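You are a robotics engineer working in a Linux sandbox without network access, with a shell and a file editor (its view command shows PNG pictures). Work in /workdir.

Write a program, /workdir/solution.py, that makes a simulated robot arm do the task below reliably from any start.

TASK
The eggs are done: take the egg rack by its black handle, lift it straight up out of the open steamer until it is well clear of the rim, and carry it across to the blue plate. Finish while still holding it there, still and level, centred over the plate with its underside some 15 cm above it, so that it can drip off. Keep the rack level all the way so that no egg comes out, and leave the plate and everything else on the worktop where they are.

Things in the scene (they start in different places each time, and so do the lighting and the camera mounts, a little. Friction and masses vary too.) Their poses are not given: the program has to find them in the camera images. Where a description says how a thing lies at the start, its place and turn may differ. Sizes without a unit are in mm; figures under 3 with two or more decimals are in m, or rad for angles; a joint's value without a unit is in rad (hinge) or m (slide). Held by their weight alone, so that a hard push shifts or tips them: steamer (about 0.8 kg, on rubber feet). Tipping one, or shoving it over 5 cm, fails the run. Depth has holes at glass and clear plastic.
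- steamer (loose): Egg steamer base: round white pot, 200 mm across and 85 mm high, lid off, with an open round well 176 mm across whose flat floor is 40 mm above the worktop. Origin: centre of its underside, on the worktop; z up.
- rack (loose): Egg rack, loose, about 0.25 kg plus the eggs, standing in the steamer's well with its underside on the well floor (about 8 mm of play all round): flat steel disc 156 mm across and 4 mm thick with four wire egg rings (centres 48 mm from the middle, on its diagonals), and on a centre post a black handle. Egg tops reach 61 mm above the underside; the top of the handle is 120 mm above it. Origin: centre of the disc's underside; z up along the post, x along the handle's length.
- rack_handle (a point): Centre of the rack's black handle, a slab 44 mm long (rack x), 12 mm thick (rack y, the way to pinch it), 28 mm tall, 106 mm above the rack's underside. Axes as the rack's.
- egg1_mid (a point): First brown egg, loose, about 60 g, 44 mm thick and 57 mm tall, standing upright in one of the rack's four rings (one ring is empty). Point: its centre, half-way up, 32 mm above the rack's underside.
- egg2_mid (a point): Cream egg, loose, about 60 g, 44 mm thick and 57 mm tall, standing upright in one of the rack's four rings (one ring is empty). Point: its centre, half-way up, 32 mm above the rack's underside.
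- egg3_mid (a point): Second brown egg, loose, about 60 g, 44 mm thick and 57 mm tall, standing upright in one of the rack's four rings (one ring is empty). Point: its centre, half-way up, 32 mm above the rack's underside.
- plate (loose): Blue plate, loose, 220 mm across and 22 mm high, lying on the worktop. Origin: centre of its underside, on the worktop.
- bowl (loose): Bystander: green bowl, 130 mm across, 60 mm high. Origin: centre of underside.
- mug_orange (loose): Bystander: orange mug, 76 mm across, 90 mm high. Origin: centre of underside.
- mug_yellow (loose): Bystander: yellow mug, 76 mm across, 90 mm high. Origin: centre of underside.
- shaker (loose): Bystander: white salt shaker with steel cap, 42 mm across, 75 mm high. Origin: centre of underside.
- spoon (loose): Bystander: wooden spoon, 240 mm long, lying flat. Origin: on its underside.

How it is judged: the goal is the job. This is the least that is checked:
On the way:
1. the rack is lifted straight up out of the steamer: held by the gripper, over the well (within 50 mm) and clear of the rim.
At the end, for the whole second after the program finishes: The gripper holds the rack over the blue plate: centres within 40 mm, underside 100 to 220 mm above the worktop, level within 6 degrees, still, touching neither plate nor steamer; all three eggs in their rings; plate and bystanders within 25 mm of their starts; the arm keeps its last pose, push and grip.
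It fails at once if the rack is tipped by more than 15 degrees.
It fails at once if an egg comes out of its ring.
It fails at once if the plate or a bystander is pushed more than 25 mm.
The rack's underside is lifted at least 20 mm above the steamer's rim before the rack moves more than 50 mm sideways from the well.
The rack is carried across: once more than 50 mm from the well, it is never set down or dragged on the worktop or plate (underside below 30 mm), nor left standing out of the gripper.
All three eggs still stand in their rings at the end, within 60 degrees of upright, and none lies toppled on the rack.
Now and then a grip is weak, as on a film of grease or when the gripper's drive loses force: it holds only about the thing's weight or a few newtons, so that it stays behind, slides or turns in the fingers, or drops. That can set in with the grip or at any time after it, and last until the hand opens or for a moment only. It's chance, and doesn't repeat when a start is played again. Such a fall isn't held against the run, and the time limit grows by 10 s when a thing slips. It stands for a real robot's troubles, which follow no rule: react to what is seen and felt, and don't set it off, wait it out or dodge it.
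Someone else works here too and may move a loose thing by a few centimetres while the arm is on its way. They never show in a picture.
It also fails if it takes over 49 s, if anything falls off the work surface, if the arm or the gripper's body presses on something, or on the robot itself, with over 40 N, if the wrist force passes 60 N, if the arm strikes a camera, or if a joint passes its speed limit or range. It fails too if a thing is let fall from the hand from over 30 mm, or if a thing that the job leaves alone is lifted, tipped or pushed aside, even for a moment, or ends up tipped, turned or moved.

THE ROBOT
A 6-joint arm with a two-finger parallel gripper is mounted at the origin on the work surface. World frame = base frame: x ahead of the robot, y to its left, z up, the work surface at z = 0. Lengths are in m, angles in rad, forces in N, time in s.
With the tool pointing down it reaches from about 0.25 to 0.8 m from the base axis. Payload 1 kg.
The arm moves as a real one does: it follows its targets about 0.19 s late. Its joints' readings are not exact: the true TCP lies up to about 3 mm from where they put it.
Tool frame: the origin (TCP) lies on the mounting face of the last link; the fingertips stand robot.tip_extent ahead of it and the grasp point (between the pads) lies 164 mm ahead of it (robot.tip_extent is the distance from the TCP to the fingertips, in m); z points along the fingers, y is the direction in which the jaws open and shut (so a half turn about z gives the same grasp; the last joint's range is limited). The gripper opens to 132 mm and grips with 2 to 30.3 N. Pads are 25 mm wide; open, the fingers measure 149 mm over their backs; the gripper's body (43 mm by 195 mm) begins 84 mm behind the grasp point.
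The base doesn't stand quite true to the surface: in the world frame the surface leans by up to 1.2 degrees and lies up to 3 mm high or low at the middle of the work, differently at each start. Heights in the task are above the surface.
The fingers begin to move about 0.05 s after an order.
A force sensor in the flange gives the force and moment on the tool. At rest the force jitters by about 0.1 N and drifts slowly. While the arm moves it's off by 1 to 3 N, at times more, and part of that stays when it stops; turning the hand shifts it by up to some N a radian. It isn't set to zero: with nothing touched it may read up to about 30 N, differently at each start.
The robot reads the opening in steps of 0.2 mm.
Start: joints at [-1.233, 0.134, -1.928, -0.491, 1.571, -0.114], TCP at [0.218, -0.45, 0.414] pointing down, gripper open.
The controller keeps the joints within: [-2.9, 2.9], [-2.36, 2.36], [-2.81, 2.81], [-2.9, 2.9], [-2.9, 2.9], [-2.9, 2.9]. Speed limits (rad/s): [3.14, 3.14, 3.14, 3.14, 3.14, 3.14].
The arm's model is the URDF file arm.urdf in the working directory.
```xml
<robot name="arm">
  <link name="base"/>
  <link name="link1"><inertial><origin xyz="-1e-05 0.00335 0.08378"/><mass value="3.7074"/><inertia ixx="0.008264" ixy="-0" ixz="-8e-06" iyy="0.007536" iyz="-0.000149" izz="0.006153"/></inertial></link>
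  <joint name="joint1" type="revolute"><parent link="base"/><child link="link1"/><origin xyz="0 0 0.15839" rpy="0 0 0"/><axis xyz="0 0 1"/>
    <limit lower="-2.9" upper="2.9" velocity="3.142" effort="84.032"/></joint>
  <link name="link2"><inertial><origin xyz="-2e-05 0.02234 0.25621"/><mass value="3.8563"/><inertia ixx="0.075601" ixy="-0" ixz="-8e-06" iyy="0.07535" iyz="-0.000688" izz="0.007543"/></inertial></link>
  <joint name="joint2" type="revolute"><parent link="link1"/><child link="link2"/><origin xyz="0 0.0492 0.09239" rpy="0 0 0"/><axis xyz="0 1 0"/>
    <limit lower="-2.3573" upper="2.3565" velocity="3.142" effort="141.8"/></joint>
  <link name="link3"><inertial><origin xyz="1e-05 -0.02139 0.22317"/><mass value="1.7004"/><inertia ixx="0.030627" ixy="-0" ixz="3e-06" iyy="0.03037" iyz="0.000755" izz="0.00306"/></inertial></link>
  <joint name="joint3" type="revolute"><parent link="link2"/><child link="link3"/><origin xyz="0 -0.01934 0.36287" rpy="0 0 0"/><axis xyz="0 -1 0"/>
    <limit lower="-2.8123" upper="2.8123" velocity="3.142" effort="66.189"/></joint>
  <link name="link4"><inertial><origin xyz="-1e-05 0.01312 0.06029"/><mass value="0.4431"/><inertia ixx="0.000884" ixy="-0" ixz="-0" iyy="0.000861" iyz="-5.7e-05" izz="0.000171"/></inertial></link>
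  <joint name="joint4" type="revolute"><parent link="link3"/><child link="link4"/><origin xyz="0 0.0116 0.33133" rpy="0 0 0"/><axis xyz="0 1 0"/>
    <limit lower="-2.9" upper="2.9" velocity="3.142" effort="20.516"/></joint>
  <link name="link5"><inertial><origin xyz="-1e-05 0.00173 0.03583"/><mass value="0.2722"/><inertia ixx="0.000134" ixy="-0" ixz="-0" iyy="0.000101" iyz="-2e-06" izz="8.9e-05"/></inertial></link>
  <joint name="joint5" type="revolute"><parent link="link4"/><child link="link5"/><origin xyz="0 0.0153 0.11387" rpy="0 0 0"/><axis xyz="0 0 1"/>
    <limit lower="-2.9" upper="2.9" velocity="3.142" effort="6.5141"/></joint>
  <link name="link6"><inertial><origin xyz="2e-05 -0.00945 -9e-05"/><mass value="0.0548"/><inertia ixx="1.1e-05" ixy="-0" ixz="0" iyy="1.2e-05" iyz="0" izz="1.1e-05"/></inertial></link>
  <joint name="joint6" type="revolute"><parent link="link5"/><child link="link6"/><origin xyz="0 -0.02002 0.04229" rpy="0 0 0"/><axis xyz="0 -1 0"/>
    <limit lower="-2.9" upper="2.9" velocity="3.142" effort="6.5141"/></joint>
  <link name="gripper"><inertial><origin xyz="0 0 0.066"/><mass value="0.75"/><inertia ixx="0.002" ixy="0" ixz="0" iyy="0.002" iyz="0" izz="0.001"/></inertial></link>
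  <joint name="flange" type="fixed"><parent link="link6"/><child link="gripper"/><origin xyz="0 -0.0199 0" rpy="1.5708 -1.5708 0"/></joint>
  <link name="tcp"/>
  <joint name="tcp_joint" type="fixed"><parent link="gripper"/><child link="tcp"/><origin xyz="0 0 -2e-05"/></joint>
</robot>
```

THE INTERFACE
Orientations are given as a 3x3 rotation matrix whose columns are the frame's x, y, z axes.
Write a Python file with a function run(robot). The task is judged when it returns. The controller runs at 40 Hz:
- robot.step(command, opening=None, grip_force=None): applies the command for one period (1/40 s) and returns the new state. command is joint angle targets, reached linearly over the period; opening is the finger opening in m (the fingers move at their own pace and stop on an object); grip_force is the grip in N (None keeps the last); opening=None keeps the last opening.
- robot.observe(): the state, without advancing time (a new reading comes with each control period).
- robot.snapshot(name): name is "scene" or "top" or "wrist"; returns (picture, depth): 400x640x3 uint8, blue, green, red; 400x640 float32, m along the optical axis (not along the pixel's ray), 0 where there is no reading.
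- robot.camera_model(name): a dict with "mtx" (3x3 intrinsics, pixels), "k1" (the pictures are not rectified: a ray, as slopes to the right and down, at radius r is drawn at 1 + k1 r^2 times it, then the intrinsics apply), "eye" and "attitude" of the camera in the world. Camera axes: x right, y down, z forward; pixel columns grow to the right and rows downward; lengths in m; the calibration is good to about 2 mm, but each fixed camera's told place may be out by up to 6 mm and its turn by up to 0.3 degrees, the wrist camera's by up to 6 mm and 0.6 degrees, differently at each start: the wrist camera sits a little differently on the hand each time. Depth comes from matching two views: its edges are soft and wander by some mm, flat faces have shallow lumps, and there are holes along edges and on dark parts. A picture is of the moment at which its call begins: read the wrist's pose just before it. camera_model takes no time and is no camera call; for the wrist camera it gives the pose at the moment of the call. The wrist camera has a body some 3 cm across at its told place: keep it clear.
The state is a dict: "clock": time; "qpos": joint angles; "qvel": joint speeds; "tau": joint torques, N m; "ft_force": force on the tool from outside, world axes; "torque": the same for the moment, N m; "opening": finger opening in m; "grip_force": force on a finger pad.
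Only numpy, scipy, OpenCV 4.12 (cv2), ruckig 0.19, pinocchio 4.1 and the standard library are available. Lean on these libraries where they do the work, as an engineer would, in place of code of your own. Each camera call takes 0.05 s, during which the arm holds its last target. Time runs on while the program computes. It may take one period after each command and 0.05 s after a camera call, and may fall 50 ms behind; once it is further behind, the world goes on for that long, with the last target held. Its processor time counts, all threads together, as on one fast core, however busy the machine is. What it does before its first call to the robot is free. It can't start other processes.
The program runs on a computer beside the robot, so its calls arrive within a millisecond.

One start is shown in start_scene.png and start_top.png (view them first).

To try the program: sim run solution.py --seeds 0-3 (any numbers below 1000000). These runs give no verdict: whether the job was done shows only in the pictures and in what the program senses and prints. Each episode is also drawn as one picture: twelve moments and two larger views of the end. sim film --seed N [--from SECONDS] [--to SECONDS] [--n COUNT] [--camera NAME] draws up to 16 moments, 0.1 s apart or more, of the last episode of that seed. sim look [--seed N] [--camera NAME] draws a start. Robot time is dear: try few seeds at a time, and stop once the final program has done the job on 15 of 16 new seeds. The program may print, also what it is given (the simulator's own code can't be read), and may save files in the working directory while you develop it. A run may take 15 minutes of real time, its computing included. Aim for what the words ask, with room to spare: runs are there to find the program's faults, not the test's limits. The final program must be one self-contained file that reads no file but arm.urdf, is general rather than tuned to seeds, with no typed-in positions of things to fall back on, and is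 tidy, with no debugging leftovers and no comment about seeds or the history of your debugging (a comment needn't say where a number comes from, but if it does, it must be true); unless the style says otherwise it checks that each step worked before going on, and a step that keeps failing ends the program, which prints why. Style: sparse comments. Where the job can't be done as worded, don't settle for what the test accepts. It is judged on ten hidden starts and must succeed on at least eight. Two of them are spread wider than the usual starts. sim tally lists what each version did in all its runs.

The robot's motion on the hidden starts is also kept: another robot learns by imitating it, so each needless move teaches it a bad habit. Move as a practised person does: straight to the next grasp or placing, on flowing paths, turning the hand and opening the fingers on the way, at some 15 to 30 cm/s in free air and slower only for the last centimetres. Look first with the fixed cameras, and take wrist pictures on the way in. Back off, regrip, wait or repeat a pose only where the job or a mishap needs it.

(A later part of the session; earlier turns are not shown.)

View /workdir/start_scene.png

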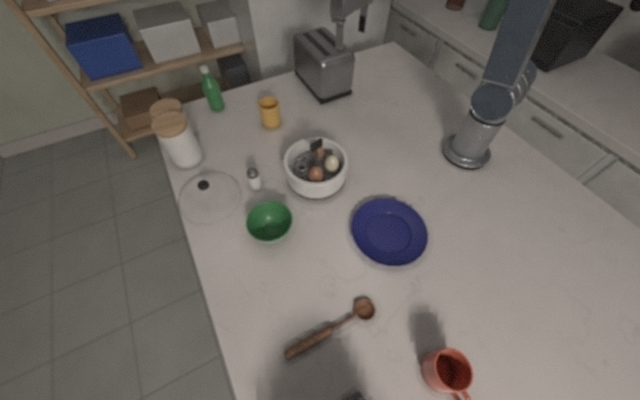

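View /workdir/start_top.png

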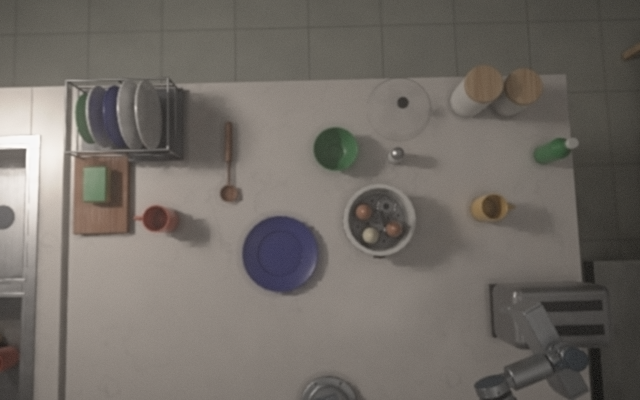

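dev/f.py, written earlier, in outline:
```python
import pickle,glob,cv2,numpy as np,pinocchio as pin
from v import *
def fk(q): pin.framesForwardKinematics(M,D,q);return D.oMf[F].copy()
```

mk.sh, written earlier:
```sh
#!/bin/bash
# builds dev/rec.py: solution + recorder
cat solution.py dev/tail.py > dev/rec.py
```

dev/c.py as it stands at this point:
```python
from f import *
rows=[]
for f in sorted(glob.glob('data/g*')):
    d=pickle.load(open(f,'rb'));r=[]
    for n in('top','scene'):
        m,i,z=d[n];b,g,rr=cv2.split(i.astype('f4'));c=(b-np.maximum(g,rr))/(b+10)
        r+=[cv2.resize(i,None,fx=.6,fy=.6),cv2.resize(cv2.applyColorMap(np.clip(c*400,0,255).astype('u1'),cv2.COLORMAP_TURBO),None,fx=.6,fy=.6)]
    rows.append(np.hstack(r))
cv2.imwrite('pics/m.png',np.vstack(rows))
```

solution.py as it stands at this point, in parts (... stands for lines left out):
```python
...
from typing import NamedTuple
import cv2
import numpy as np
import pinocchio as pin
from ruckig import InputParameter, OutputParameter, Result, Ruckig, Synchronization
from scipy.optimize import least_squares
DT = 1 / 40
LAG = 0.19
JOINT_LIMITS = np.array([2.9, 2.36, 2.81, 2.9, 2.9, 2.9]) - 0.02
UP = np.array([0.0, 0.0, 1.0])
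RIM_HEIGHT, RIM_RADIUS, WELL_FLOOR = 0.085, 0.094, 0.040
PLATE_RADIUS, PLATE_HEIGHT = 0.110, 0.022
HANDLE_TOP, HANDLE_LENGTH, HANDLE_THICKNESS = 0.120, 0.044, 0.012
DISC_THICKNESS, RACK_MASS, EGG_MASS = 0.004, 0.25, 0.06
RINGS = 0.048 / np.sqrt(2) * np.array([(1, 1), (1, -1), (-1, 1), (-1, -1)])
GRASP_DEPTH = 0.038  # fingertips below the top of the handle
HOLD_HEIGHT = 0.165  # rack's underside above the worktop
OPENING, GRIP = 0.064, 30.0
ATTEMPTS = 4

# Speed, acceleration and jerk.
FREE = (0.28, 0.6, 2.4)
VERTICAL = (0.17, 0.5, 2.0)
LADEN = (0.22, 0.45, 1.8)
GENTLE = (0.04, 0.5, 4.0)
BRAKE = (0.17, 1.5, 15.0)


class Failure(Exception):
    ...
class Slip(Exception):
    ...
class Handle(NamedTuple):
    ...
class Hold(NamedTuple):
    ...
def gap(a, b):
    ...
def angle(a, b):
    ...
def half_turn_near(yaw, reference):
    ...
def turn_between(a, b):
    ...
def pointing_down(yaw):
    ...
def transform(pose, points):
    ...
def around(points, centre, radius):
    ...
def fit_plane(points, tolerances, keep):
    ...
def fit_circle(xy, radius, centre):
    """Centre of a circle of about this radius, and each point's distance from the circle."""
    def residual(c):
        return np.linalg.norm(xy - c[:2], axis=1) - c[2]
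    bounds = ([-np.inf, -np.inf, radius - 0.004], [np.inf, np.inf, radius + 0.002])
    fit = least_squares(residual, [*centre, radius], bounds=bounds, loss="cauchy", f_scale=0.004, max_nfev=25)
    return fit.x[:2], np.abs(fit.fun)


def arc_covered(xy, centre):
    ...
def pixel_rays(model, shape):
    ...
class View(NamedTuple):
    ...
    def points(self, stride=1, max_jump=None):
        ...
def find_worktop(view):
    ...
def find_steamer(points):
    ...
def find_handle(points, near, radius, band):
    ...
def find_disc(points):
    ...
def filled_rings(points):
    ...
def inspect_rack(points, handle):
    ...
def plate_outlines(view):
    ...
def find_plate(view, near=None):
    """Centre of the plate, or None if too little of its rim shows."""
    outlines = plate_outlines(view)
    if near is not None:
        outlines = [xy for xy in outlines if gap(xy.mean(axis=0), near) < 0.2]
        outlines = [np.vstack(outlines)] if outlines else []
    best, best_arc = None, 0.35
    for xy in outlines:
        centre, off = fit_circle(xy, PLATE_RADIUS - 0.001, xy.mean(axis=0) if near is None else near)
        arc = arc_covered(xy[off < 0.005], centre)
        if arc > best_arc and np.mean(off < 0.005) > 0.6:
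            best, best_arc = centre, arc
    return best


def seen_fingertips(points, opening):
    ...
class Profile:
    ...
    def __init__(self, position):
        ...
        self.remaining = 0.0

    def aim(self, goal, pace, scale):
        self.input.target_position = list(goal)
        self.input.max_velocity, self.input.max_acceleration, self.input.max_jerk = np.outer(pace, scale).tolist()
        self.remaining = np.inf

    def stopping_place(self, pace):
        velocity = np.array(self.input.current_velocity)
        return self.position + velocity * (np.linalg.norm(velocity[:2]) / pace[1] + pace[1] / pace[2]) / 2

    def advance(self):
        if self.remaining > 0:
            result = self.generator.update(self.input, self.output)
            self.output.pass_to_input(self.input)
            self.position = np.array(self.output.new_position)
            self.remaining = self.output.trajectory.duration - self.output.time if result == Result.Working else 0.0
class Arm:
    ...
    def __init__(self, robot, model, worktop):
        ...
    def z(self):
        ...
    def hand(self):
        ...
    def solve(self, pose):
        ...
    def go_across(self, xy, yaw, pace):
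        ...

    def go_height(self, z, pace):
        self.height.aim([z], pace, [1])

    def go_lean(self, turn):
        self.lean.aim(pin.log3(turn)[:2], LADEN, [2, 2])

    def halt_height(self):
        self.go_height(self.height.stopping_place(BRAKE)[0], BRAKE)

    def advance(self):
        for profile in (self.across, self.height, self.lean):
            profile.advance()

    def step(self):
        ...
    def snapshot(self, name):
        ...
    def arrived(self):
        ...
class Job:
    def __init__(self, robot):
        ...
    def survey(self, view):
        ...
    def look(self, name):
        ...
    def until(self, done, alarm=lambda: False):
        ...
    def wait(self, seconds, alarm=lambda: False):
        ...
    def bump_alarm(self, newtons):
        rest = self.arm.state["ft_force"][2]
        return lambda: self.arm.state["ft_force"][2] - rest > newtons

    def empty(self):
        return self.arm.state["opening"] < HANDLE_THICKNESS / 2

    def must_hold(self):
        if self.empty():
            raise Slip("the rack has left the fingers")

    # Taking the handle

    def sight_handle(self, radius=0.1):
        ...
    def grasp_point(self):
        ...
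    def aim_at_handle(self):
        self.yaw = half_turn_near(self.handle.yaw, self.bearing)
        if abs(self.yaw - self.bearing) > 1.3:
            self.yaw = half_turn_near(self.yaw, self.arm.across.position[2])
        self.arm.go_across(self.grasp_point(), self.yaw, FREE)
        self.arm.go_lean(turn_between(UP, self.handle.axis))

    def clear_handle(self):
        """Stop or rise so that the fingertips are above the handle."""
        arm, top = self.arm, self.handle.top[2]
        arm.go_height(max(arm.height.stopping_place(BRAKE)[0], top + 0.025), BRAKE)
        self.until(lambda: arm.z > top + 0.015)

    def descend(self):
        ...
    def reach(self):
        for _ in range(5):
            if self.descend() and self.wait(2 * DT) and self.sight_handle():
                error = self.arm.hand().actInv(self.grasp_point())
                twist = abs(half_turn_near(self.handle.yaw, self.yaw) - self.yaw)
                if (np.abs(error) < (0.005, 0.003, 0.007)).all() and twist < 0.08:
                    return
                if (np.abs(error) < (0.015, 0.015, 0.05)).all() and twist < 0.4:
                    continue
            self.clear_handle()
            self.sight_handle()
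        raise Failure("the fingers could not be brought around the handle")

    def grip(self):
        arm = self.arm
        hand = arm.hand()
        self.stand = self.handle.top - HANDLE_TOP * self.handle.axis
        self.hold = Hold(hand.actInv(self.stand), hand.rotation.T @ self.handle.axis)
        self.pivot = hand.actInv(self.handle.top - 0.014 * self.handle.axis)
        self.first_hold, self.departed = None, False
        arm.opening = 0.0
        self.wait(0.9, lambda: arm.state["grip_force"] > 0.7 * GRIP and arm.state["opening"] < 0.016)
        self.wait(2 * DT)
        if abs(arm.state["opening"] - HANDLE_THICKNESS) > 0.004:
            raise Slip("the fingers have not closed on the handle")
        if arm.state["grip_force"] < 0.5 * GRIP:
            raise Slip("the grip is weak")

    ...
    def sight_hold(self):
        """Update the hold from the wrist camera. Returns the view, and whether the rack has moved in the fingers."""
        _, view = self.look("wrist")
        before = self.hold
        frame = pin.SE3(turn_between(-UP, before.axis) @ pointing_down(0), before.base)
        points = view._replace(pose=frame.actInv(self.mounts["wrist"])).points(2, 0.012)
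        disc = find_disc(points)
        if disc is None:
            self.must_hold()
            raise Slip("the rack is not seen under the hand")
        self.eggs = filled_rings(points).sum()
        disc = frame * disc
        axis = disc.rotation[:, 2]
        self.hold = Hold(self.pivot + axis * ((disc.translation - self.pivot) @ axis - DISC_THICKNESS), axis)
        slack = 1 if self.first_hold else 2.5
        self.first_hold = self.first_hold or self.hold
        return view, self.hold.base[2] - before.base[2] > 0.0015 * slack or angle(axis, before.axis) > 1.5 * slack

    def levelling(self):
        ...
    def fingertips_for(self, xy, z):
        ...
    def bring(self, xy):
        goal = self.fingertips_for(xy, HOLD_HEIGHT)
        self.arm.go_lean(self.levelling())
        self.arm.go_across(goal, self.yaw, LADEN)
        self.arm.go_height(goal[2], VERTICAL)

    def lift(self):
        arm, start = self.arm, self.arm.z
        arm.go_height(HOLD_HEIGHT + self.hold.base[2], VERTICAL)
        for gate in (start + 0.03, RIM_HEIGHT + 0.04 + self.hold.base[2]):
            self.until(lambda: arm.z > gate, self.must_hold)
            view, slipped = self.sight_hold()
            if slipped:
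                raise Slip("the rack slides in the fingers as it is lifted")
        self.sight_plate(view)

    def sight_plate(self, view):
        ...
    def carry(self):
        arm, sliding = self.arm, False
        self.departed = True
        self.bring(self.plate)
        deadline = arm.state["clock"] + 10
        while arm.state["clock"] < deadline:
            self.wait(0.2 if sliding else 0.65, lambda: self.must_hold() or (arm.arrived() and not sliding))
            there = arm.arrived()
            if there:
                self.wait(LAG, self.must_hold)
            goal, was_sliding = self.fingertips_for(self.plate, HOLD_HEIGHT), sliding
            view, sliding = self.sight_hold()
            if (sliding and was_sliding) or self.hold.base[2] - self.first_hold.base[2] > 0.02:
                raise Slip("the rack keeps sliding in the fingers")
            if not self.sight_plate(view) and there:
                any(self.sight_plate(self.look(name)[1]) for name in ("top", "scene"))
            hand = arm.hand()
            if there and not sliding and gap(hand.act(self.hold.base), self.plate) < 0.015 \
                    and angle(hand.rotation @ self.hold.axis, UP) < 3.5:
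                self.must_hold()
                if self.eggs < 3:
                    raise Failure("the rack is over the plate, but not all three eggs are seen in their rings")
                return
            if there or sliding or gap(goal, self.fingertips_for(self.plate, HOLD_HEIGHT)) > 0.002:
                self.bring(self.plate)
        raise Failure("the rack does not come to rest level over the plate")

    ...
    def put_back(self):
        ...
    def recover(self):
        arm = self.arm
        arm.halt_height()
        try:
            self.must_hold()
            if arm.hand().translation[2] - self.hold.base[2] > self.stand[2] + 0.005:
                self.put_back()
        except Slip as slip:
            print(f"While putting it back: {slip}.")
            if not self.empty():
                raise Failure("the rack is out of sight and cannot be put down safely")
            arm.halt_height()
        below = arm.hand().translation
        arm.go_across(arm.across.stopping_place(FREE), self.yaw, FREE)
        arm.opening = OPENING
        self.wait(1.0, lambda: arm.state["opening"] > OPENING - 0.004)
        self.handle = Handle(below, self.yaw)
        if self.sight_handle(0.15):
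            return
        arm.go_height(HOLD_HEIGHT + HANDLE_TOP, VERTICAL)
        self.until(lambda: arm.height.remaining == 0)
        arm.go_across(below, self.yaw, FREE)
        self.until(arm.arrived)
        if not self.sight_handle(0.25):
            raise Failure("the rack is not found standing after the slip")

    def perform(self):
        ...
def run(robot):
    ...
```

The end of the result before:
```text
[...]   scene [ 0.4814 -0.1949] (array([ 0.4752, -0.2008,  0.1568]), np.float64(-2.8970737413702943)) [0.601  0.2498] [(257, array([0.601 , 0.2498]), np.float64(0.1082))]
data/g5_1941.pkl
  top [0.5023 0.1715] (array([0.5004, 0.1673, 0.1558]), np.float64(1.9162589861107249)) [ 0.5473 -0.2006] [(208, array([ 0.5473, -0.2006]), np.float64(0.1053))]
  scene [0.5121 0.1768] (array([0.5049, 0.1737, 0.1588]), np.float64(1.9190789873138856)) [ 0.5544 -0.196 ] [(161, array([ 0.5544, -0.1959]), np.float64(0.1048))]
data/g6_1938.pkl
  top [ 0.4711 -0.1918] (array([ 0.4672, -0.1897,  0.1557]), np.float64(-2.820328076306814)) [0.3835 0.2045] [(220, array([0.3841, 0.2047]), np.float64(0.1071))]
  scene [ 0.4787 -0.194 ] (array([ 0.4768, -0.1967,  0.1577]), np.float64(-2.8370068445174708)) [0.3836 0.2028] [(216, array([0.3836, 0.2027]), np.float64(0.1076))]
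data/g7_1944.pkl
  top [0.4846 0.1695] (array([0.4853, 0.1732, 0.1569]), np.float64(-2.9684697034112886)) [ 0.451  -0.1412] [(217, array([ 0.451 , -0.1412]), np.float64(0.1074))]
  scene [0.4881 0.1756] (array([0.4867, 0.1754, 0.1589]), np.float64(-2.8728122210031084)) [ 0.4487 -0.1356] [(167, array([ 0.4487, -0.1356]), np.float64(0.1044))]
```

```bash
cd /workdir; sed -i 's/radius + 0.002\])/radius + 0.004])/; s/PLATE_RADIUS - 0.001/PLATE_RADIUS - 0.002/' solution.py; dev/mk.sh; sim run dev/rec.py --seeds 1-4
```

```text
seed 1: ran (8.9 s)
  peaks (forces smoothed over 0.04 s; joint_speed as a share of its limit): {'wrist_N': 5.23, 'joint_speed': 0.19}
  printed:
    0.15 __init__ (array([ 0.4742, -0.1852]), array([0.5959, 0.2572]), array([ 0.4695, -0.1868,  0.1554]), np.float64(-2.98)) 323ms
    1.75 sight_handle True top [ 0.4713 -0.1969  0.159 ] yaw 0.060 tilt 0.0 bal [-0.0047 -0.0003] err [ 0.044  -0.0434  0.1107] 41ms
    1.98 sight_handle True top [ 0.4733 -0.1976  0.1592] yaw 0.054 tilt 0.0 bal [-0.0047 -0.0003] err [ 0.0159 -0.0046  0.0917] 37ms
    2.73 sight_handle True top [ 0.4742 -0.1977  0.1594] yaw 0.067 tilt 0.0 bal [-0.0047 -0.0003] err [-0.0001  0.0017  0.0029] 47ms
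    3.65 sight_hold False base [0.0033 0.002  0.0825] tilt 0.8 eggs 3 rack [ 0.4674 -0.1969  0.0454] wt 1.5 g 30.0 42ms
    4.00 sight_hold False base [0.0031 0.0018 0.0825] tilt 0.9 eggs 3 rack [ 0.4687 -0.1979  0.0978] wt 1.4 g 30.0 42ms
    4.00 sight_plate False [0.5959 0.2572] 7ms
    4.67 sight_hold False base [0.003  0.0019 0.0825] tilt 0.9 eggs 3 rack [ 0.4842 -0.1753  0.1639] wt 1.1 g 30.0 43ms
    4.67 sight_plate False [0.5959 0.2572] 27ms
    5.35 sight_hold False base [0.0031 0.0018 0.0825] tilt 0.9 eggs 3 rack [ 0.5177 -0.0406  0.1673] wt 0.7 g 30.0 37ms
    5.35 sight_plate True [0.5939 0.2457] 23ms
    6.03 sight_hold False base [0.0032 0.0018 0.0825] tilt 0.8 eggs 3 rack [0.5507 0.1024 0.1674] wt 0.6 g 30.0 37ms
    6.03 sight_plate True [0.5958 0.2465] 20ms
    6.72 sight_hold False base [0.0031 0.0018 0.0825] tilt 0.9 eggs 3 rack [0.5846 0.2327 0.1674] wt 0.7 g 30.0 39ms
    6.72 sight_plate True [0.5979 0.2471] 20ms
    7.55 sight_hold False base [0.0029 0.002  0.0824] tilt 1.0 eggs 3 rack [0.5975 0.2468 0.165 ] wt 1.0 g 30.0 40ms
    7.55 sight_plate True [0.5982 0.2471] 15ms
    The rack is held level over the plate.
    data/r2163374.pkl
seed 2: ran (8.8 s)
  peaks (forces smoothed over 0.04 s; joint_speed as a share of its limit): {'wrist_N': 4.66, 'joint_speed': 0.24}
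  printed:
    0.15 __init__ (array([0.4784, 0.17  ]), array([ 0.5406, -0.1028]), array([0.4786, 0.1736, 0.1521]), np.float64(2.55)) 327ms
    2.88 sight_handle True top [0.4706 0.1671 0.1592] yaw 2.594 tilt 0.0 bal [-0.004   0.0025] err [-0.0205 -0.0512  0.1159] 42ms
    3.08 sight_handle True top [0.4713 0.1669 0.1598] yaw 2.555 tilt 0.0 bal [-0.0039  0.0026] err [-0.0093 -0.0132  0.0888] 44ms
    3.88 sight_handle True top [0.472  0.1679 0.1598] yaw 2.583 tilt 0.0 bal [-0.004   0.0025] err [0.0014 0.0003 0.0018] 37ms
    4.80 sight_hold False base [0.0056 0.0016 0.0824] tilt 0.8 eggs 3 rack [0.4651 0.1633 0.0458] wt 1.8 g 29.9 44ms
    5.15 sight_hold False base [0.0055 0.0015 0.0823] tilt 0.8 eggs 3 rack [0.4678 0.1641 0.0987] wt 1.4 g 29.9 53ms
    5.15 sight_plate True [ 0.5316 -0.1085] 38ms
    5.85 sight_hold True base [0.0058 0.0006 0.0887] tilt 0.3 eggs 3 rack [0.4783 0.1363 0.158 ] wt 0.4 g 30.0 36ms
    5.85 sight_plate True [ 0.5299 -0.1085] 27ms
    6.08 sight_hold False base [0.0059 0.0007 0.0887] tilt 0.3 eggs 3 rack [0.4884 0.0947 0.1593] wt 0.3 g 30.0 34ms
    6.08 sight_plate True [ 0.5296 -0.1079] 19ms
    6.78 sight_hold False base [0.006  0.0006 0.0887] tilt 0.2 eggs 3 rack [ 0.5128 -0.0545  0.1671] wt 0.3 g 30.0 38ms
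    6.78 sight_plate True [ 0.529  -0.1064] 15ms
    7.45 sight_hold False base [0.0059 0.0006 0.0887] tilt 0.3 eggs 3 rack [ 0.5297 -0.1079  0.165 ] wt 0.3 g 30.0 24ms
    7.45 sight_plate True [ 0.5294 -0.1059] 11ms
    The rack is held level over the plate.
    data/r2163496.pkl
seed 3: ran (7.7 s)
  peaks (forces smoothed over 0.04 s; joint_speed as a share of its limit): {'wrist_N': 6.49, 'joint_speed': 0.19}
  printed:
    0.15 __init__ (array([ 0.4517, -0.1993]), array([0.4781, 0.0851]), array([ 0.4522, -0.199 ,  0.1562]), np.float64(3.07)) 316ms
    1.70 sight_handle True top [ 0.4468 -0.1979  0.1556] yaw 3.084 tilt 0.0 bal [-0.0047  0.0003] err [ 0.018  -0.0493  0.1192] 46ms
    1.90 sight_handle True top [ 0.4478 -0.1991  0.1557] yaw 3.044 tilt 0.0 bal [-0.0047  0.0005] err [-0.0002 -0.0156  0.0974] 40ms
    2.70 sight_handle True top [ 0.4481 -0.199   0.1556] yaw 3.056 tilt 0.0 bal [-0.0047  0.0004] err [-0.0004  0.0007  0.003 ] 49ms
    3.62 sight_hold False base [0.0035 0.     0.0827] tilt 0.6 eggs 3 rack [ 0.4416 -0.1957  0.0419] wt 1.5 g 29.9 38ms
    4.00 sight_hold False base [0.0029 0.0004 0.0828] tilt 0.8 eggs 3 rack [ 0.4424 -0.1971  0.0979] wt 1.5 g 29.9 37ms
    4.00 sight_plate False [0.4781 0.0851] 19ms
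    4.67 sight_hold False base [0.0029 0.0003 0.0827] tilt 0.9 eggs 3 rack [ 0.4529 -0.175   0.1663] wt 0.8 g 29.9 41ms
    4.67 sight_plate True [0.4718 0.0893] 21ms
    5.35 sight_hold False base [0.0028 0.0002 0.0827] tilt 1.0 eggs 3 rack [ 0.4617 -0.0348  0.1653] wt 1.1 g 29.9 41ms
    5.35 sight_plate True [0.4718 0.0884] 14ms
    6.03 sight_hold False base [0.0029 0.0002 0.0827] tilt 0.9 eggs 3 rack [0.4683 0.0825 0.1654] wt 0.9 g 29.9 40ms
    6.03 sight_plate True [0.4728 0.0887] 23ms
    6.35 sight_hold False base [0.0029 0.0004 0.0828] tilt 0.9 eggs 3 rack [0.4713 0.0886 0.1649] wt 0.9 g 29.9 42ms
    6.35 sight_plate True [0.4731 0.0889] 15ms
    The rack is held level over the plate.
    data/r2163304.pkl
seed 4: ran (8.65 s)
  peaks (forces smoothed over 0.04 s; joint_speed as a share of its limit): {'wrist_N': 5.31, 'joint_speed': 0.19}
  printed:
    0.15 __init__ (array([ 0.4678, -0.2089]), array([0.517 , 0.2178]), array([ 0.4721, -0.2068,  0.1553]), np.float64(2.37)) 337ms
    1.70 sight_handle True top [ 0.4726 -0.2107  0.1603] yaw 2.348 tilt 0.0 bal [-0.0033  0.0034] err [-0.0026 -0.071   0.1065] 36ms
    1.93 sight_handle True top [ 0.473  -0.2116  0.1602] yaw 2.350 tilt 0.0 bal [-0.0033  0.0034] err [ 0.0002 -0.0224  0.0893] 39ms
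    2.65 sight_handle True top [ 0.4747 -0.2117  0.1601] yaw 2.357 tilt 0.0 bal [-0.0034  0.0033] err [ 0.0012 -0.      0.0037] 29ms
    3.58 sight_hold False base [0.0049 0.0002 0.0826] tilt 0.6 eggs 3 rack [ 0.4674 -0.2085  0.0454] wt 1.7 g 30.0 38ms
    3.92 sight_hold False base [0.0049 0.0001 0.0825] tilt 0.6 eggs 3 rack [ 0.4697 -0.2104  0.0985] wt 1.3 g 30.0 40ms
    3.92 sight_plate False [0.517  0.2178] 29ms
    4.60 sight_hold False base [0.005  0.0002 0.0825] tilt 0.6 eggs 3 rack [ 0.48   -0.1875  0.167 ] wt 0.5 g 30.0 38ms
    4.60 sight_plate True [0.51   0.2218] 20ms
    5.28 sight_hold False base [0.0048 0.0001 0.0825] tilt 0.7 eggs 3 rack [ 0.4894 -0.0477  0.1653] wt 0.7 g 30.0 39ms
    5.28 sight_plate True [0.5115 0.2187] 20ms
    5.97 sight_hold False base [0.0048 0.0001 0.0825] tilt 0.7 eggs 3 rack [0.4982 0.1054 0.1664] wt 0.5 g 30.0 37ms
    5.97 sight_plate True [0.515 0.218] 23ms
    6.65 sight_hold False base [0.0049 0.0001 0.0825] tilt 0.6 eggs 3 rack [0.5104 0.2143 0.1653] wt 0.5 g 30.0 40ms
    6.65 sight_plate True [0.5176 0.2169] 23ms
    7.30 sight_hold False base [0.0049 0.     0.0825] tilt 0.6 eggs 3 rack [0.5167 0.2186 0.165 ] wt 0.6 g 30.0 38ms
    7.30 sight_plate True [0.5175 0.2168] 15ms
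    The rack is held level over the plate.
    data/r2163341.pkl
seed 1 drawn, picture: /workdir/pics/film_14_1.png
seed 2 drawn, picture: /workdir/pics/film_14_2.png
seed 3 drawn, picture: /workdir/pics/film_14_3.png
seed 4 drawn, picture: /workdir/pics/film_14_4.png
4 run
```

```bash
cd /workdir; cat > dev/g.py <<'E'
import sys;from f import *
ims=[]
for fn in sys.argv[1:]:
    log,pics=pickle.load(open(fn,'rb'));t=np.array([s['clock'] for _,_,s in log]);W=1500/max(t[-1],8)
    im=np.full((400,1520,3),255,'u1')
    V=np.array([(pin.computeFrameJacobian(M,D,s['qpos'],F,pin.LOCAL_WORLD_ALIGNED)@s['qvel'])[:3] for _,_,s in log])
    Z=np.array([fk(s['qpos']).translation[2] for _,_,s in log])
    def pl(y,c):cv2.polylines(im,[np.c_[t*W,390-y].astype('i4')],False,c,1,cv2.LINE_AA)
    for k in range(int(t[-1])+1):cv2.line(im,(int(k*W),0),(int(k*W),400),(220,220,220));cv2.putText(im,str(k),(int(k*W),12),0,.4,(0,0,0))
    for k in(0,100,200,300):cv2.line(im,(0,390-k),(1520,390-k),(220,220,220))
    pl(np.linalg.norm(V,axis=1)*1e3,(0,0,0));pl((Z-.25)*1e3,(255,0,0));pl(np.array([s['opening'] for _,_,s in log])*1e3,(0,160,0))
    pl(np.array([s['grip_force'] for _,_,s in log])*3,(200,0,200));pl(np.array([s['ft_force'][2]-log[0][2]['ft_force'][2] for _,_,s in log])*8+340,(0,0,255))
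    for p in pics:cv2.circle(im,(int(p[2]['clock']*W),395),3,(0,120,255),-1)
    ims.append(im)
cv2.imwrite('pics/m.png',np.vstack(ims))
E
python3 dev/g.py data/r2163496.pkl data/r2163374.pkl data/r2163304.pkl
```

View /workdir/pics/m.png

View /workdir/pics/film_14_2.png

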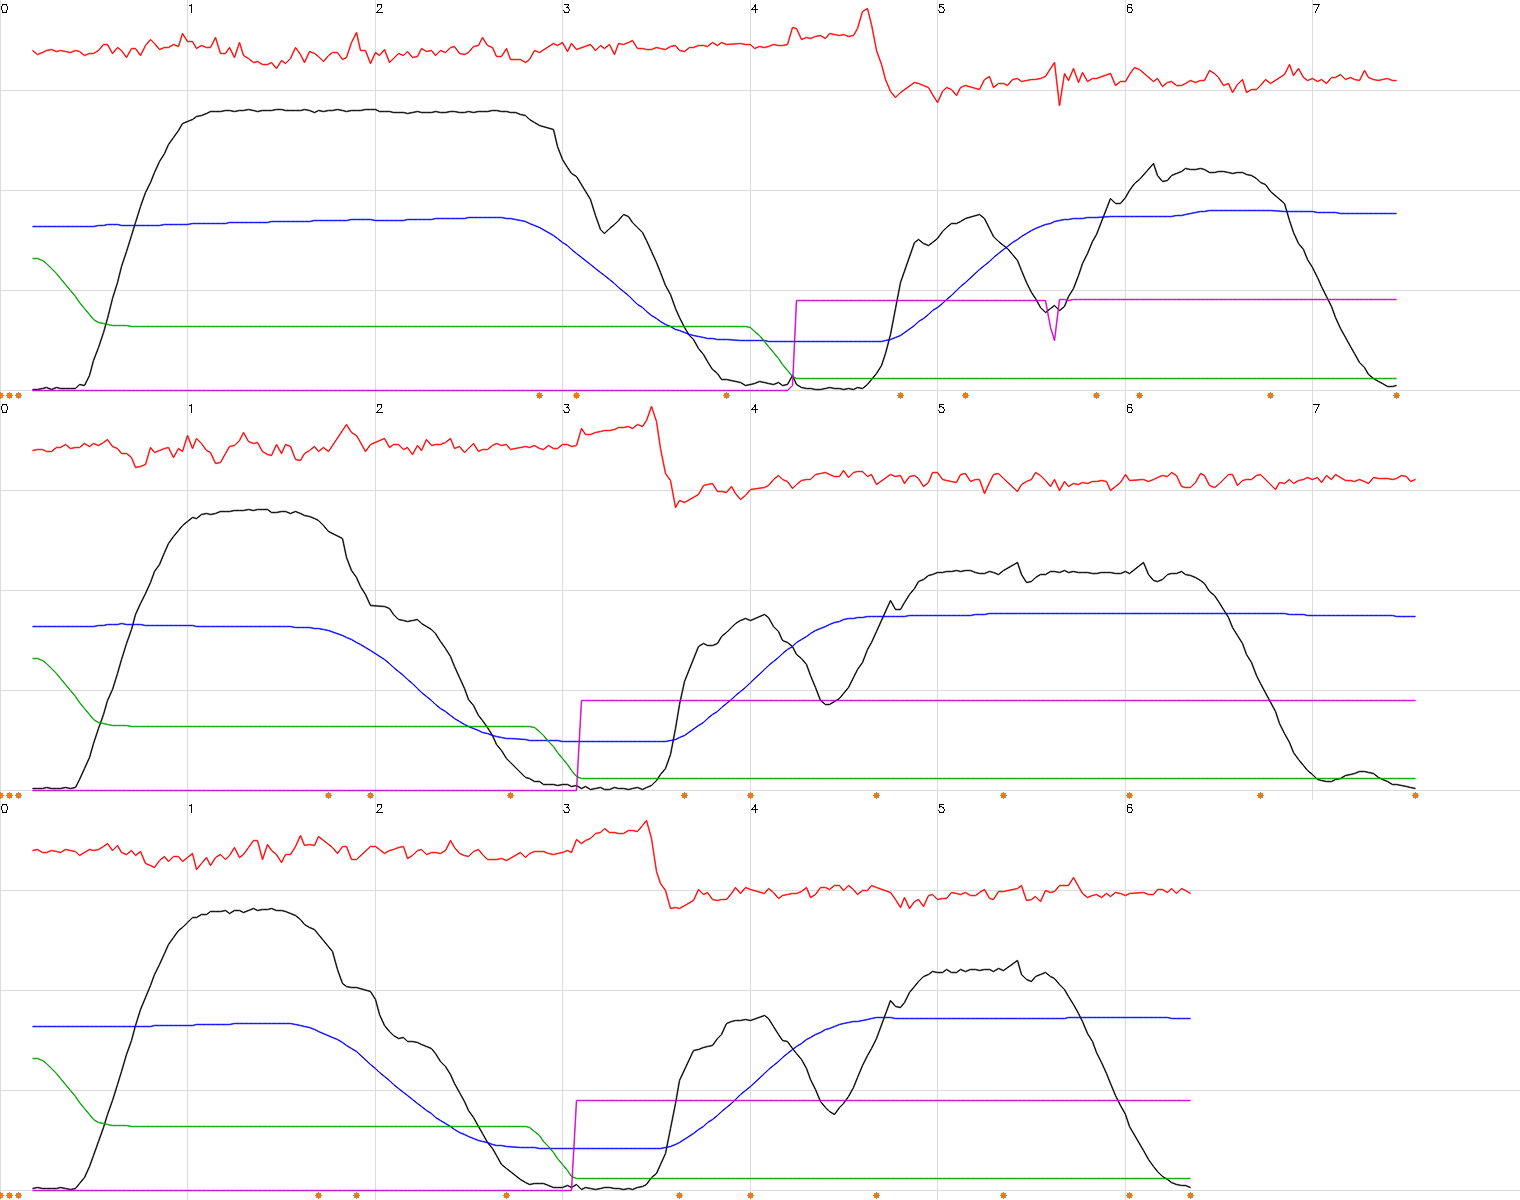

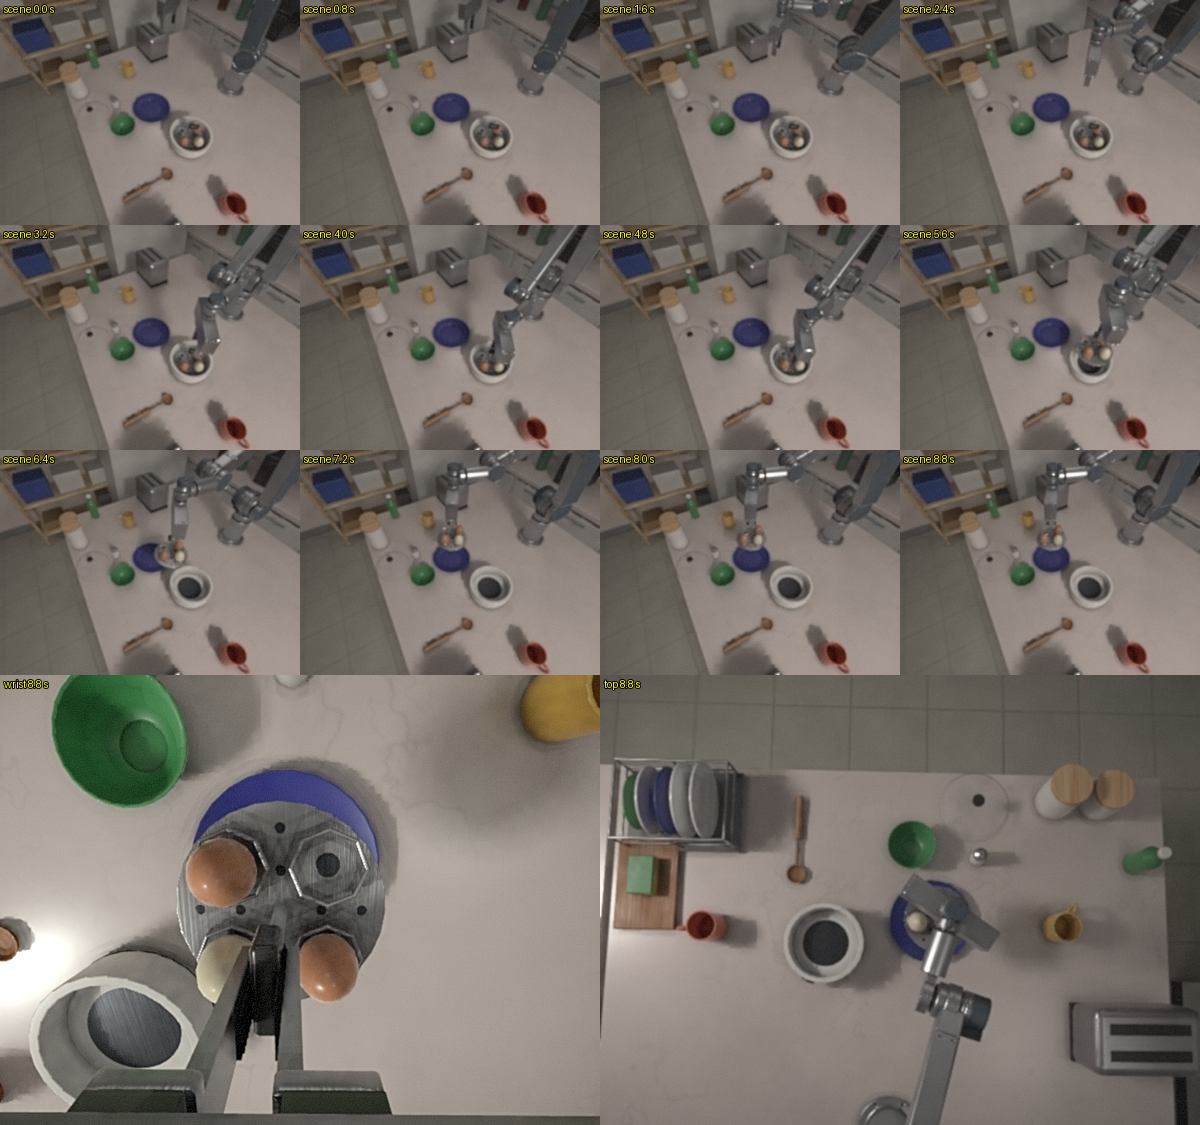

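```bash
cd /workdir; python3 - <<'E'
s=open('solution.py').read()
def rep(a,b):
    global s
    assert s.count(a)==1,a
    s=s.replace(a,b)
rep("VERTICAL = (0.17","RE_AIM = (0.28, 0.85, 5.0)\nVERTICAL = (0.17")
rep("self.arm.go_across(self.grasp_point(), self.yaw, FREE)","self.arm.go_across(self.grasp_point(), self.yaw, RE_AIM if self.arm.across.remaining else FREE)")
rep('''    def stopping_place(self, pace):
        velocity = np.array(self.input.current_velocity)
        return self.position + velocity * (np.linalg.norm(velocity[:2]) / pace[1] + pace[1] / pace[2]) / 2

''','')
rep('''    def halt_height(self):
        self.go_height(self.height.stopping_place(BRAKE)[0], BRAKE)
''','''    def halt_height(self, at_least=-np.inf):
        velocity = self.height.input.current_velocity[0]
        braking = velocity * (abs(velocity) / BRAKE[1] + BRAKE[1] / BRAKE[2]) / 2
        self.go_height(max(self.z + braking, at_least), BRAKE)
''')
rep("arm.go_height(max(arm.height.stopping_place(BRAKE)[0], top + 0.025), BRAKE)","arm.halt_height(at_least=top + 0.025)")
rep("        arm.go_across(arm.across.stopping_place(FREE), self.yaw, FREE)\n","        if arm.across.remaining:\n            arm.go_across(below, self.yaw, RE_AIM)\n")
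rep('''        self.until(lambda: arm.height.remaining == 0)
        arm.go_across(below, self.yaw, FREE)
''','')
rep("start + 0.03,","start + 0.04,")
rep('''        if arm.state["grip_force"] < 0.5 * GRIP:
''','''        if self.weak():
''')
rep('''    def must_hold(self):''','''    def weak(self):
        return self.arm.state["grip_force"] < GRIP / 3

    def must_hold(self):''')
rep("and whether the rack has moved in the fingers.","and whether the grip is giving way.")
rep('''        return view, self.hold.base[2] - before.base[2] > 0.0015 * slack or angle(axis, before.axis) > 1.5 * slack
''','''        moved = self.hold.base[2] - before.base[2] > 0.0015 * slack or angle(axis, before.axis) > 1.5 * slack
        return view, moved or self.weak()
''')
rep('''        self.bring(self.plate)
        deadline''','''        aim = self.bring(self.plate)
        deadline''')
rep("goal, was_sliding = self.fingertips_for(self.plate, HOLD_HEIGHT), sliding","was_sliding = sliding")
rep('''            if there or sliding or gap(goal, self.fingertips_for(self.plate, HOLD_HEIGHT)) > 0.002:
                self.bring(self.plate)
''','''            tolerance = 0.002 if arm.across.remaining > 0.8 else 0.01
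            if there or sliding or gap(aim, self.fingertips_for(self.plate, HOLD_HEIGHT)) > tolerance:
                aim = self.bring(self.plate)
''')
rep('''        self.arm.go_height(goal[2], VERTICAL)

''','''        self.arm.go_height(goal[2], VERTICAL)
        return goal

''')
open('solution.py','w').write(s)
E
cat > dev/inj.py <<'E'

_step0=Rec.step
def _step(s,q,o=None,g=None):
    J=_job[0] if _job else None
    f=s.__dict__.setdefault('f',{'t':None,'done':False})
    t=s.log[-1][2]['clock'] if s.log else 0
    if o==0 and f['t'] is None: f['t']=t
    if f['t'] is not None and o>0: f['done']=True
    on=FORCE and f['t'] is not None and not f['done'] and T0<=t-f['t']<T1
    st=_step0(s,q,o,FORCE if on else g)
    if on and HIDE and st['grip_force']>0.5: st=dict(st,grip_force=30.)
    return st
Rec.step=_step
_job=[]
_i0=Job.__init__
def _i(self,r):
    _i0(self,r); _job.append(self)
    if SHIFT:
        self.handle=self.handle._replace(top=self.handle.top+np.r_[SHIFT,0],yaw=self.handle.yaw+.2); self.well=self.well+SHIFT; self.plate=self.plate-SHIFT
Job.__init__=_i
for n in('recover','put_back','clear_handle'): _trace(n,lambda s,r:s.arm.hand().translation)
E
cat > dev/inj.sh <<'E'
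#!/bin/bash
# name seed force t0 t1 hide shift
(cat solution.py dev/tail.py; echo "FORCE,T0,T1,HIDE,SHIFT=$3,$4,$5,$6,$7"; cat dev/inj.py) > dev/i_$1.py
sim run dev/i_$1.py --seeds $2 | grep -v sight_plate
E
chmod +x dev/inj.sh; dev/inj.sh a 3 2 0 99 1 "(0.03,-0.03)"; dev/inj.sh b 4 2 1.0 99 1 None;  dev/inj.sh c 1 2 2.2 99 1 None
```

```text
seed 3: ran (10.77 s)
  peaks (forces smoothed over 0.04 s; joint_speed as a share of its limit): {'wrist_N': 5.95, 'joint_speed': 0.19}
  printed:
    0.15 __init__ (array([ 0.4517, -0.1993]), array([0.4781, 0.0851]), array([ 0.4522, -0.199 ,  0.1562]), np.float64(3.07)) 272ms
    1.70 sight_handle True top [ 0.447  -0.1984  0.1555] yaw 3.071 tilt 0.0 bal [-0.0047  0.0003] err [-0.0005 -0.0683  0.1194] 47ms
    1.70 clear_handle [ 0.4361 -0.2661  0.2369] 0ms
    1.77 sight_handle True top [ 0.4486 -0.1985  0.156 ] yaw 3.094 tilt 0.0 bal [-0.0047  0.0002] err [-0.0076 -0.0565  0.1112] 42ms
    2.33 sight_handle True top [ 0.4479 -0.1989  0.1558] yaw 3.044 tilt 0.0 bal [-0.0047  0.0005] err [-0.0183 -0.0143  0.0713] 56ms
    3.20 sight_handle True top [ 0.4483 -0.1989  0.1556] yaw 3.063 tilt 0.0 bal [-0.0047  0.0004] err [0.0002 0.     0.0029] 48ms
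    4.17 sight_hold True base [ 0.0047 -0.0004  0.0984] tilt 0.2 eggs 3 rack [ 0.4434 -0.1956  0.0355] wt 1.0 g 30.0 32ms
    Attempt 1: the rack slides in the fingers as it is lifted.
    4.58 sight_handle True top [ 0.4455 -0.1977  0.1557] yaw 3.050 tilt 0.0 bal [-0.0047  0.0004] err [-0.0023  0.0001  0.0698] 47ms
    4.58 recover [ 0.4431 -0.1974  0.1875] 79ms
    4.92 sight_handle True top [ 0.4457 -0.1973  0.1557] yaw 3.030 tilt 0.0 bal [-0.0047  0.0005] err [-0.0019 -0.0002  0.0734] 58ms
    5.80 sight_handle True top [ 0.4459 -0.1977  0.1556] yaw 3.036 tilt 0.0 bal [-0.0047  0.0005] err [ 0.0002 -0.0005  0.0023] 56ms
    6.80 sight_hold False base [ 0.0068 -0.0009  0.0828] tilt 1.0 eggs 3 rack [ 0.4432 -0.1935  0.0505] wt 0.6 g 30.0 42ms
    7.10 sight_hold False base [ 0.0066 -0.001   0.0828] tilt 0.9 eggs 3 rack [ 0.4444 -0.1936  0.0977] wt 0.6 g 30.0 39ms
    7.78 sight_hold False base [ 0.0069 -0.0009  0.0829] tilt 1.1 eggs 3 rack [ 0.45   -0.1714  0.1664] wt 1.3 g 30.0 38ms
    8.45 sight_hold False base [ 0.0068 -0.001   0.0829] tilt 1.0 eggs 3 rack [ 0.4554 -0.0316  0.1652] wt 1.0 g 30.0 36ms
    9.12 sight_hold False base [ 0.0066 -0.001   0.0829] tilt 1.0 eggs 3 rack [0.4669 0.0833 0.1652] wt 0.9 g 30.0 37ms
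    9.43 sight_hold False base [ 0.0066 -0.0008  0.0829] tilt 0.9 eggs 3 rack [0.4707 0.0883 0.1647] wt 0.8 g 30.0 32ms
    The rack is held level over the plate.
    data/r2164864.pkl
seed 3 drawn, picture: /workdir/pics/film_15_3.png
1 run
seed 4: ran (13.52 s)
  peaks (forces smoothed over 0.04 s; joint_speed as a share of its limit): {'wrist_N': 14.4, 'joint_speed': 0.23}
  printed:
    0.15 __init__ (array([ 0.4678, -0.2089]), array([0.517 , 0.2178]), array([ 0.4721, -0.2068,  0.1553]), np.float64(2.37)) 285ms
    1.70 sight_handle True top [ 0.4726 -0.2107  0.1603] yaw 2.348 tilt 0.0 bal [-0.0033  0.0034] err [-0.0026 -0.071   0.1065] 29ms
    1.93 sight_handle True top [ 0.473  -0.2116  0.1602] yaw 2.356 tilt 0.0 bal [-0.0033  0.0034] err [ 0.0002 -0.0225  0.0893] 38ms
    2.65 sight_handle True top [ 0.4747 -0.2118  0.1601] yaw 2.361 tilt 0.0 bal [-0.0034  0.0033] err [ 0.0011 -0.0002  0.0037] 53ms
    3.65 sight_hold False base [ 0.005  -0.0001  0.0826] tilt 0.5 eggs 3 rack [ 0.4689 -0.2086  0.055 ] wt 1.4 g 30.0 31ms
    3.92 sight_hold True base [ 0.0046 -0.0005  0.0955] tilt 0.7 eggs 3 rack [ 0.4701 -0.2092  0.0855] wt 1.3 g 30.0 42ms
    Attempt 1: the rack slides in the fingers as it is lifted.
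    While putting it back: the rack has left the fingers.
    4.55 sight_handle True top [ 0.4667 -0.2132  0.1603] yaw 2.413 tilt 0.0 bal [-0.0035  0.0032] err [-0.0023  0.0052  0.092 ] 48ms
    4.55 recover [ 0.4687 -0.2082  0.2144] 107ms
    4.80 sight_handle True top [ 0.4667 -0.2137  0.1604] yaw 2.399 tilt 0.0 bal [-0.0035  0.0032] err [-0.0025  0.0055  0.1015] 54ms
    5.00 sight_handle True top [ 0.4659 -0.2132  0.1606] yaw 2.391 tilt 0.0 bal [-0.0035  0.0032] err [-0.006   0.006   0.0984] 52ms
    6.45 clear_handle [ 0.4603 -0.2089  0.1424] 69ms
    6.47 sight_handle True top [ 0.4659 -0.2072  0.1602] yaw 2.252 tilt 0.0 bal [-0.003   0.0037] err [-0.0016 -0.0059  0.0245] 66ms
    7.85 sight_handle True top [ 0.4662 -0.2076  0.16  ] yaw 2.251 tilt 0.0 bal [-0.003   0.0037] err [ 0.0001 -0.0003  0.0019] 81ms
    8.85 sight_hold False base [ 0.004  -0.0001  0.0823] tilt 0.5 eggs 3 rack [ 0.4612 -0.2038  0.0557] wt 1.3 g 30.0 53ms
    9.12 sight_hold False base [ 0.0042 -0.0001  0.0823] tilt 0.4 eggs 3 rack [ 0.4624 -0.2046  0.0987] wt 1.1 g 30.0 53ms
    9.80 sight_hold False base [ 0.004  -0.      0.0823] tilt 0.5 eggs 3 rack [ 0.4702 -0.1814  0.1665] wt 0.3 g 30.0 72ms
    10.50 sight_hold False base [ 0.004  -0.0001  0.0823] tilt 0.5 eggs 3 rack [ 0.4829 -0.0372  0.1653] wt 0.6 g 30.0 50ms
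    11.18 sight_hold False base [ 0.0041 -0.      0.0823] tilt 0.4 eggs 3 rack [0.4954 0.1097 0.1663] wt 0.3 g 30.0 56ms
    11.88 sight_hold False base [ 0.0041 -0.0002  0.0823] tilt 0.4 eggs 3 rack [0.5115 0.2156 0.1651] wt 0.4 g 30.0 62ms
    12.18 sight_hold False base [ 0.0042 -0.      0.0823] tilt 0.4 eggs 3 rack [0.5131 0.218  0.165 ] wt 0.4 g 30.0 50ms
    The rack is held level over the plate.
    data/r2165667.pkl
seed 4 drawn, picture: /workdir/pics/film_16_4.png
1 run
seed 1: ran (14.17 s)
  peaks (forces smoothed over 0.04 s; joint_speed as a share of its limit): {'wrist_N': 5.26, 'joint_speed': 0.43}
  printed:
    0.15 __init__ (array([ 0.4742, -0.1852]), array([0.5959, 0.2572]), array([ 0.4695, -0.1868,  0.1554]), np.float64(-2.98)) 338ms
    1.75 sight_handle True top [ 0.4713 -0.1969  0.159 ] yaw 0.060 tilt 0.0 bal [-0.0047 -0.0003] err [ 0.044  -0.0434  0.1107] 55ms
    1.98 sight_handle True top [ 0.4732 -0.1977  0.1592] yaw 0.057 tilt 0.0 bal [-0.0047 -0.0003] err [ 0.0159 -0.0046  0.0917] 59ms
    2.73 sight_handle True top [ 0.4743 -0.1977  0.1594] yaw 0.071 tilt 0.0 bal [-0.0047 -0.0003] err [-0.0001  0.0019  0.0028] 53ms
    3.73 sight_hold False base [0.0033 0.0021 0.0825] tilt 0.8 eggs 3 rack [ 0.4678 -0.1976  0.0547] wt 1.4 g 29.9 39ms
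    4.00 sight_hold False base [0.0033 0.0021 0.0824] tilt 0.8 eggs 3 rack [ 0.4688 -0.1984  0.0977] wt 1.3 g 29.9 40ms
    4.67 sight_hold False base [0.0032 0.0021 0.0824] tilt 0.8 eggs 3 rack [ 0.4844 -0.1755  0.164 ] wt 0.9 g 30.0 42ms
    Attempt 1: the rack has left the fingers.
    While putting it back: the rack has left the fingers.
    5.65 sight_handle False top [ 0.5097 -0.0602  0.25  ] yaw 0.057 tilt 0.0 bal [0. 0.] err [-0.0172  0.073   0.039 ] 22ms
    6.58 sight_handle True top [0.4757 0.007  0.1183] yaw 1.797 tilt 0.0 bal [-0.  0.] err [-0.0306 -0.068   0.2023] 26ms
    6.58 recover [ 0.51   -0.0592  0.2825] 144ms
    8.07 sight_handle True top [0.4759 0.0077 0.1181] yaw 1.782 tilt 0.0 bal [-0.  0.] err [-0.0206  0.0004  0.1343] 43ms
    8.28 sight_handle True top [0.4759 0.0085 0.1182] yaw 1.783 tilt 0.0 bal [-0.  0.] err [-0.0115  0.0025  0.1004] 26ms
    9.03 sight_handle True top [0.4767 0.0077 0.1182] yaw 1.780 tilt 0.0 bal [-0.  0.] err [-0.0014  0.0005  0.004 ] 43ms
    10.05 sight_hold False base [-0.0012  0.0009  0.0829] tilt 0.3 eggs 0 rack [0.4694 0.01   0.0135] wt 1.0 g 30.0 54ms
    10.57 sight_hold False base [-0.0011  0.0009  0.0829] tilt 0.3 eggs 0 rack [0.4715 0.0098 0.0989] wt 0.8 g 30.0 42ms
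    11.25 sight_hold False base [-0.0012  0.0009  0.0829] tilt 0.3 eggs 0 rack [0.4928 0.0327 0.1668] wt 0.2 g 30.0 48ms
    11.93 sight_hold False base [-0.0011  0.001   0.0829] tilt 0.3 eggs 0 rack [0.5459 0.1569 0.1644] wt 0.4 g 30.0 37ms
    12.82 sight_hold False base [-0.0012  0.0009  0.0829] tilt 0.3 eggs 0 rack [0.5947 0.2476 0.1649] wt 0.3 g 30.0 51ms
    Stopped: the rack is over the plate, but not all three eggs are seen in their rings.
    data/r2166462.pkl
seed 1 drawn, picture: /workdir/pics/film_17_1.png
1 run
```

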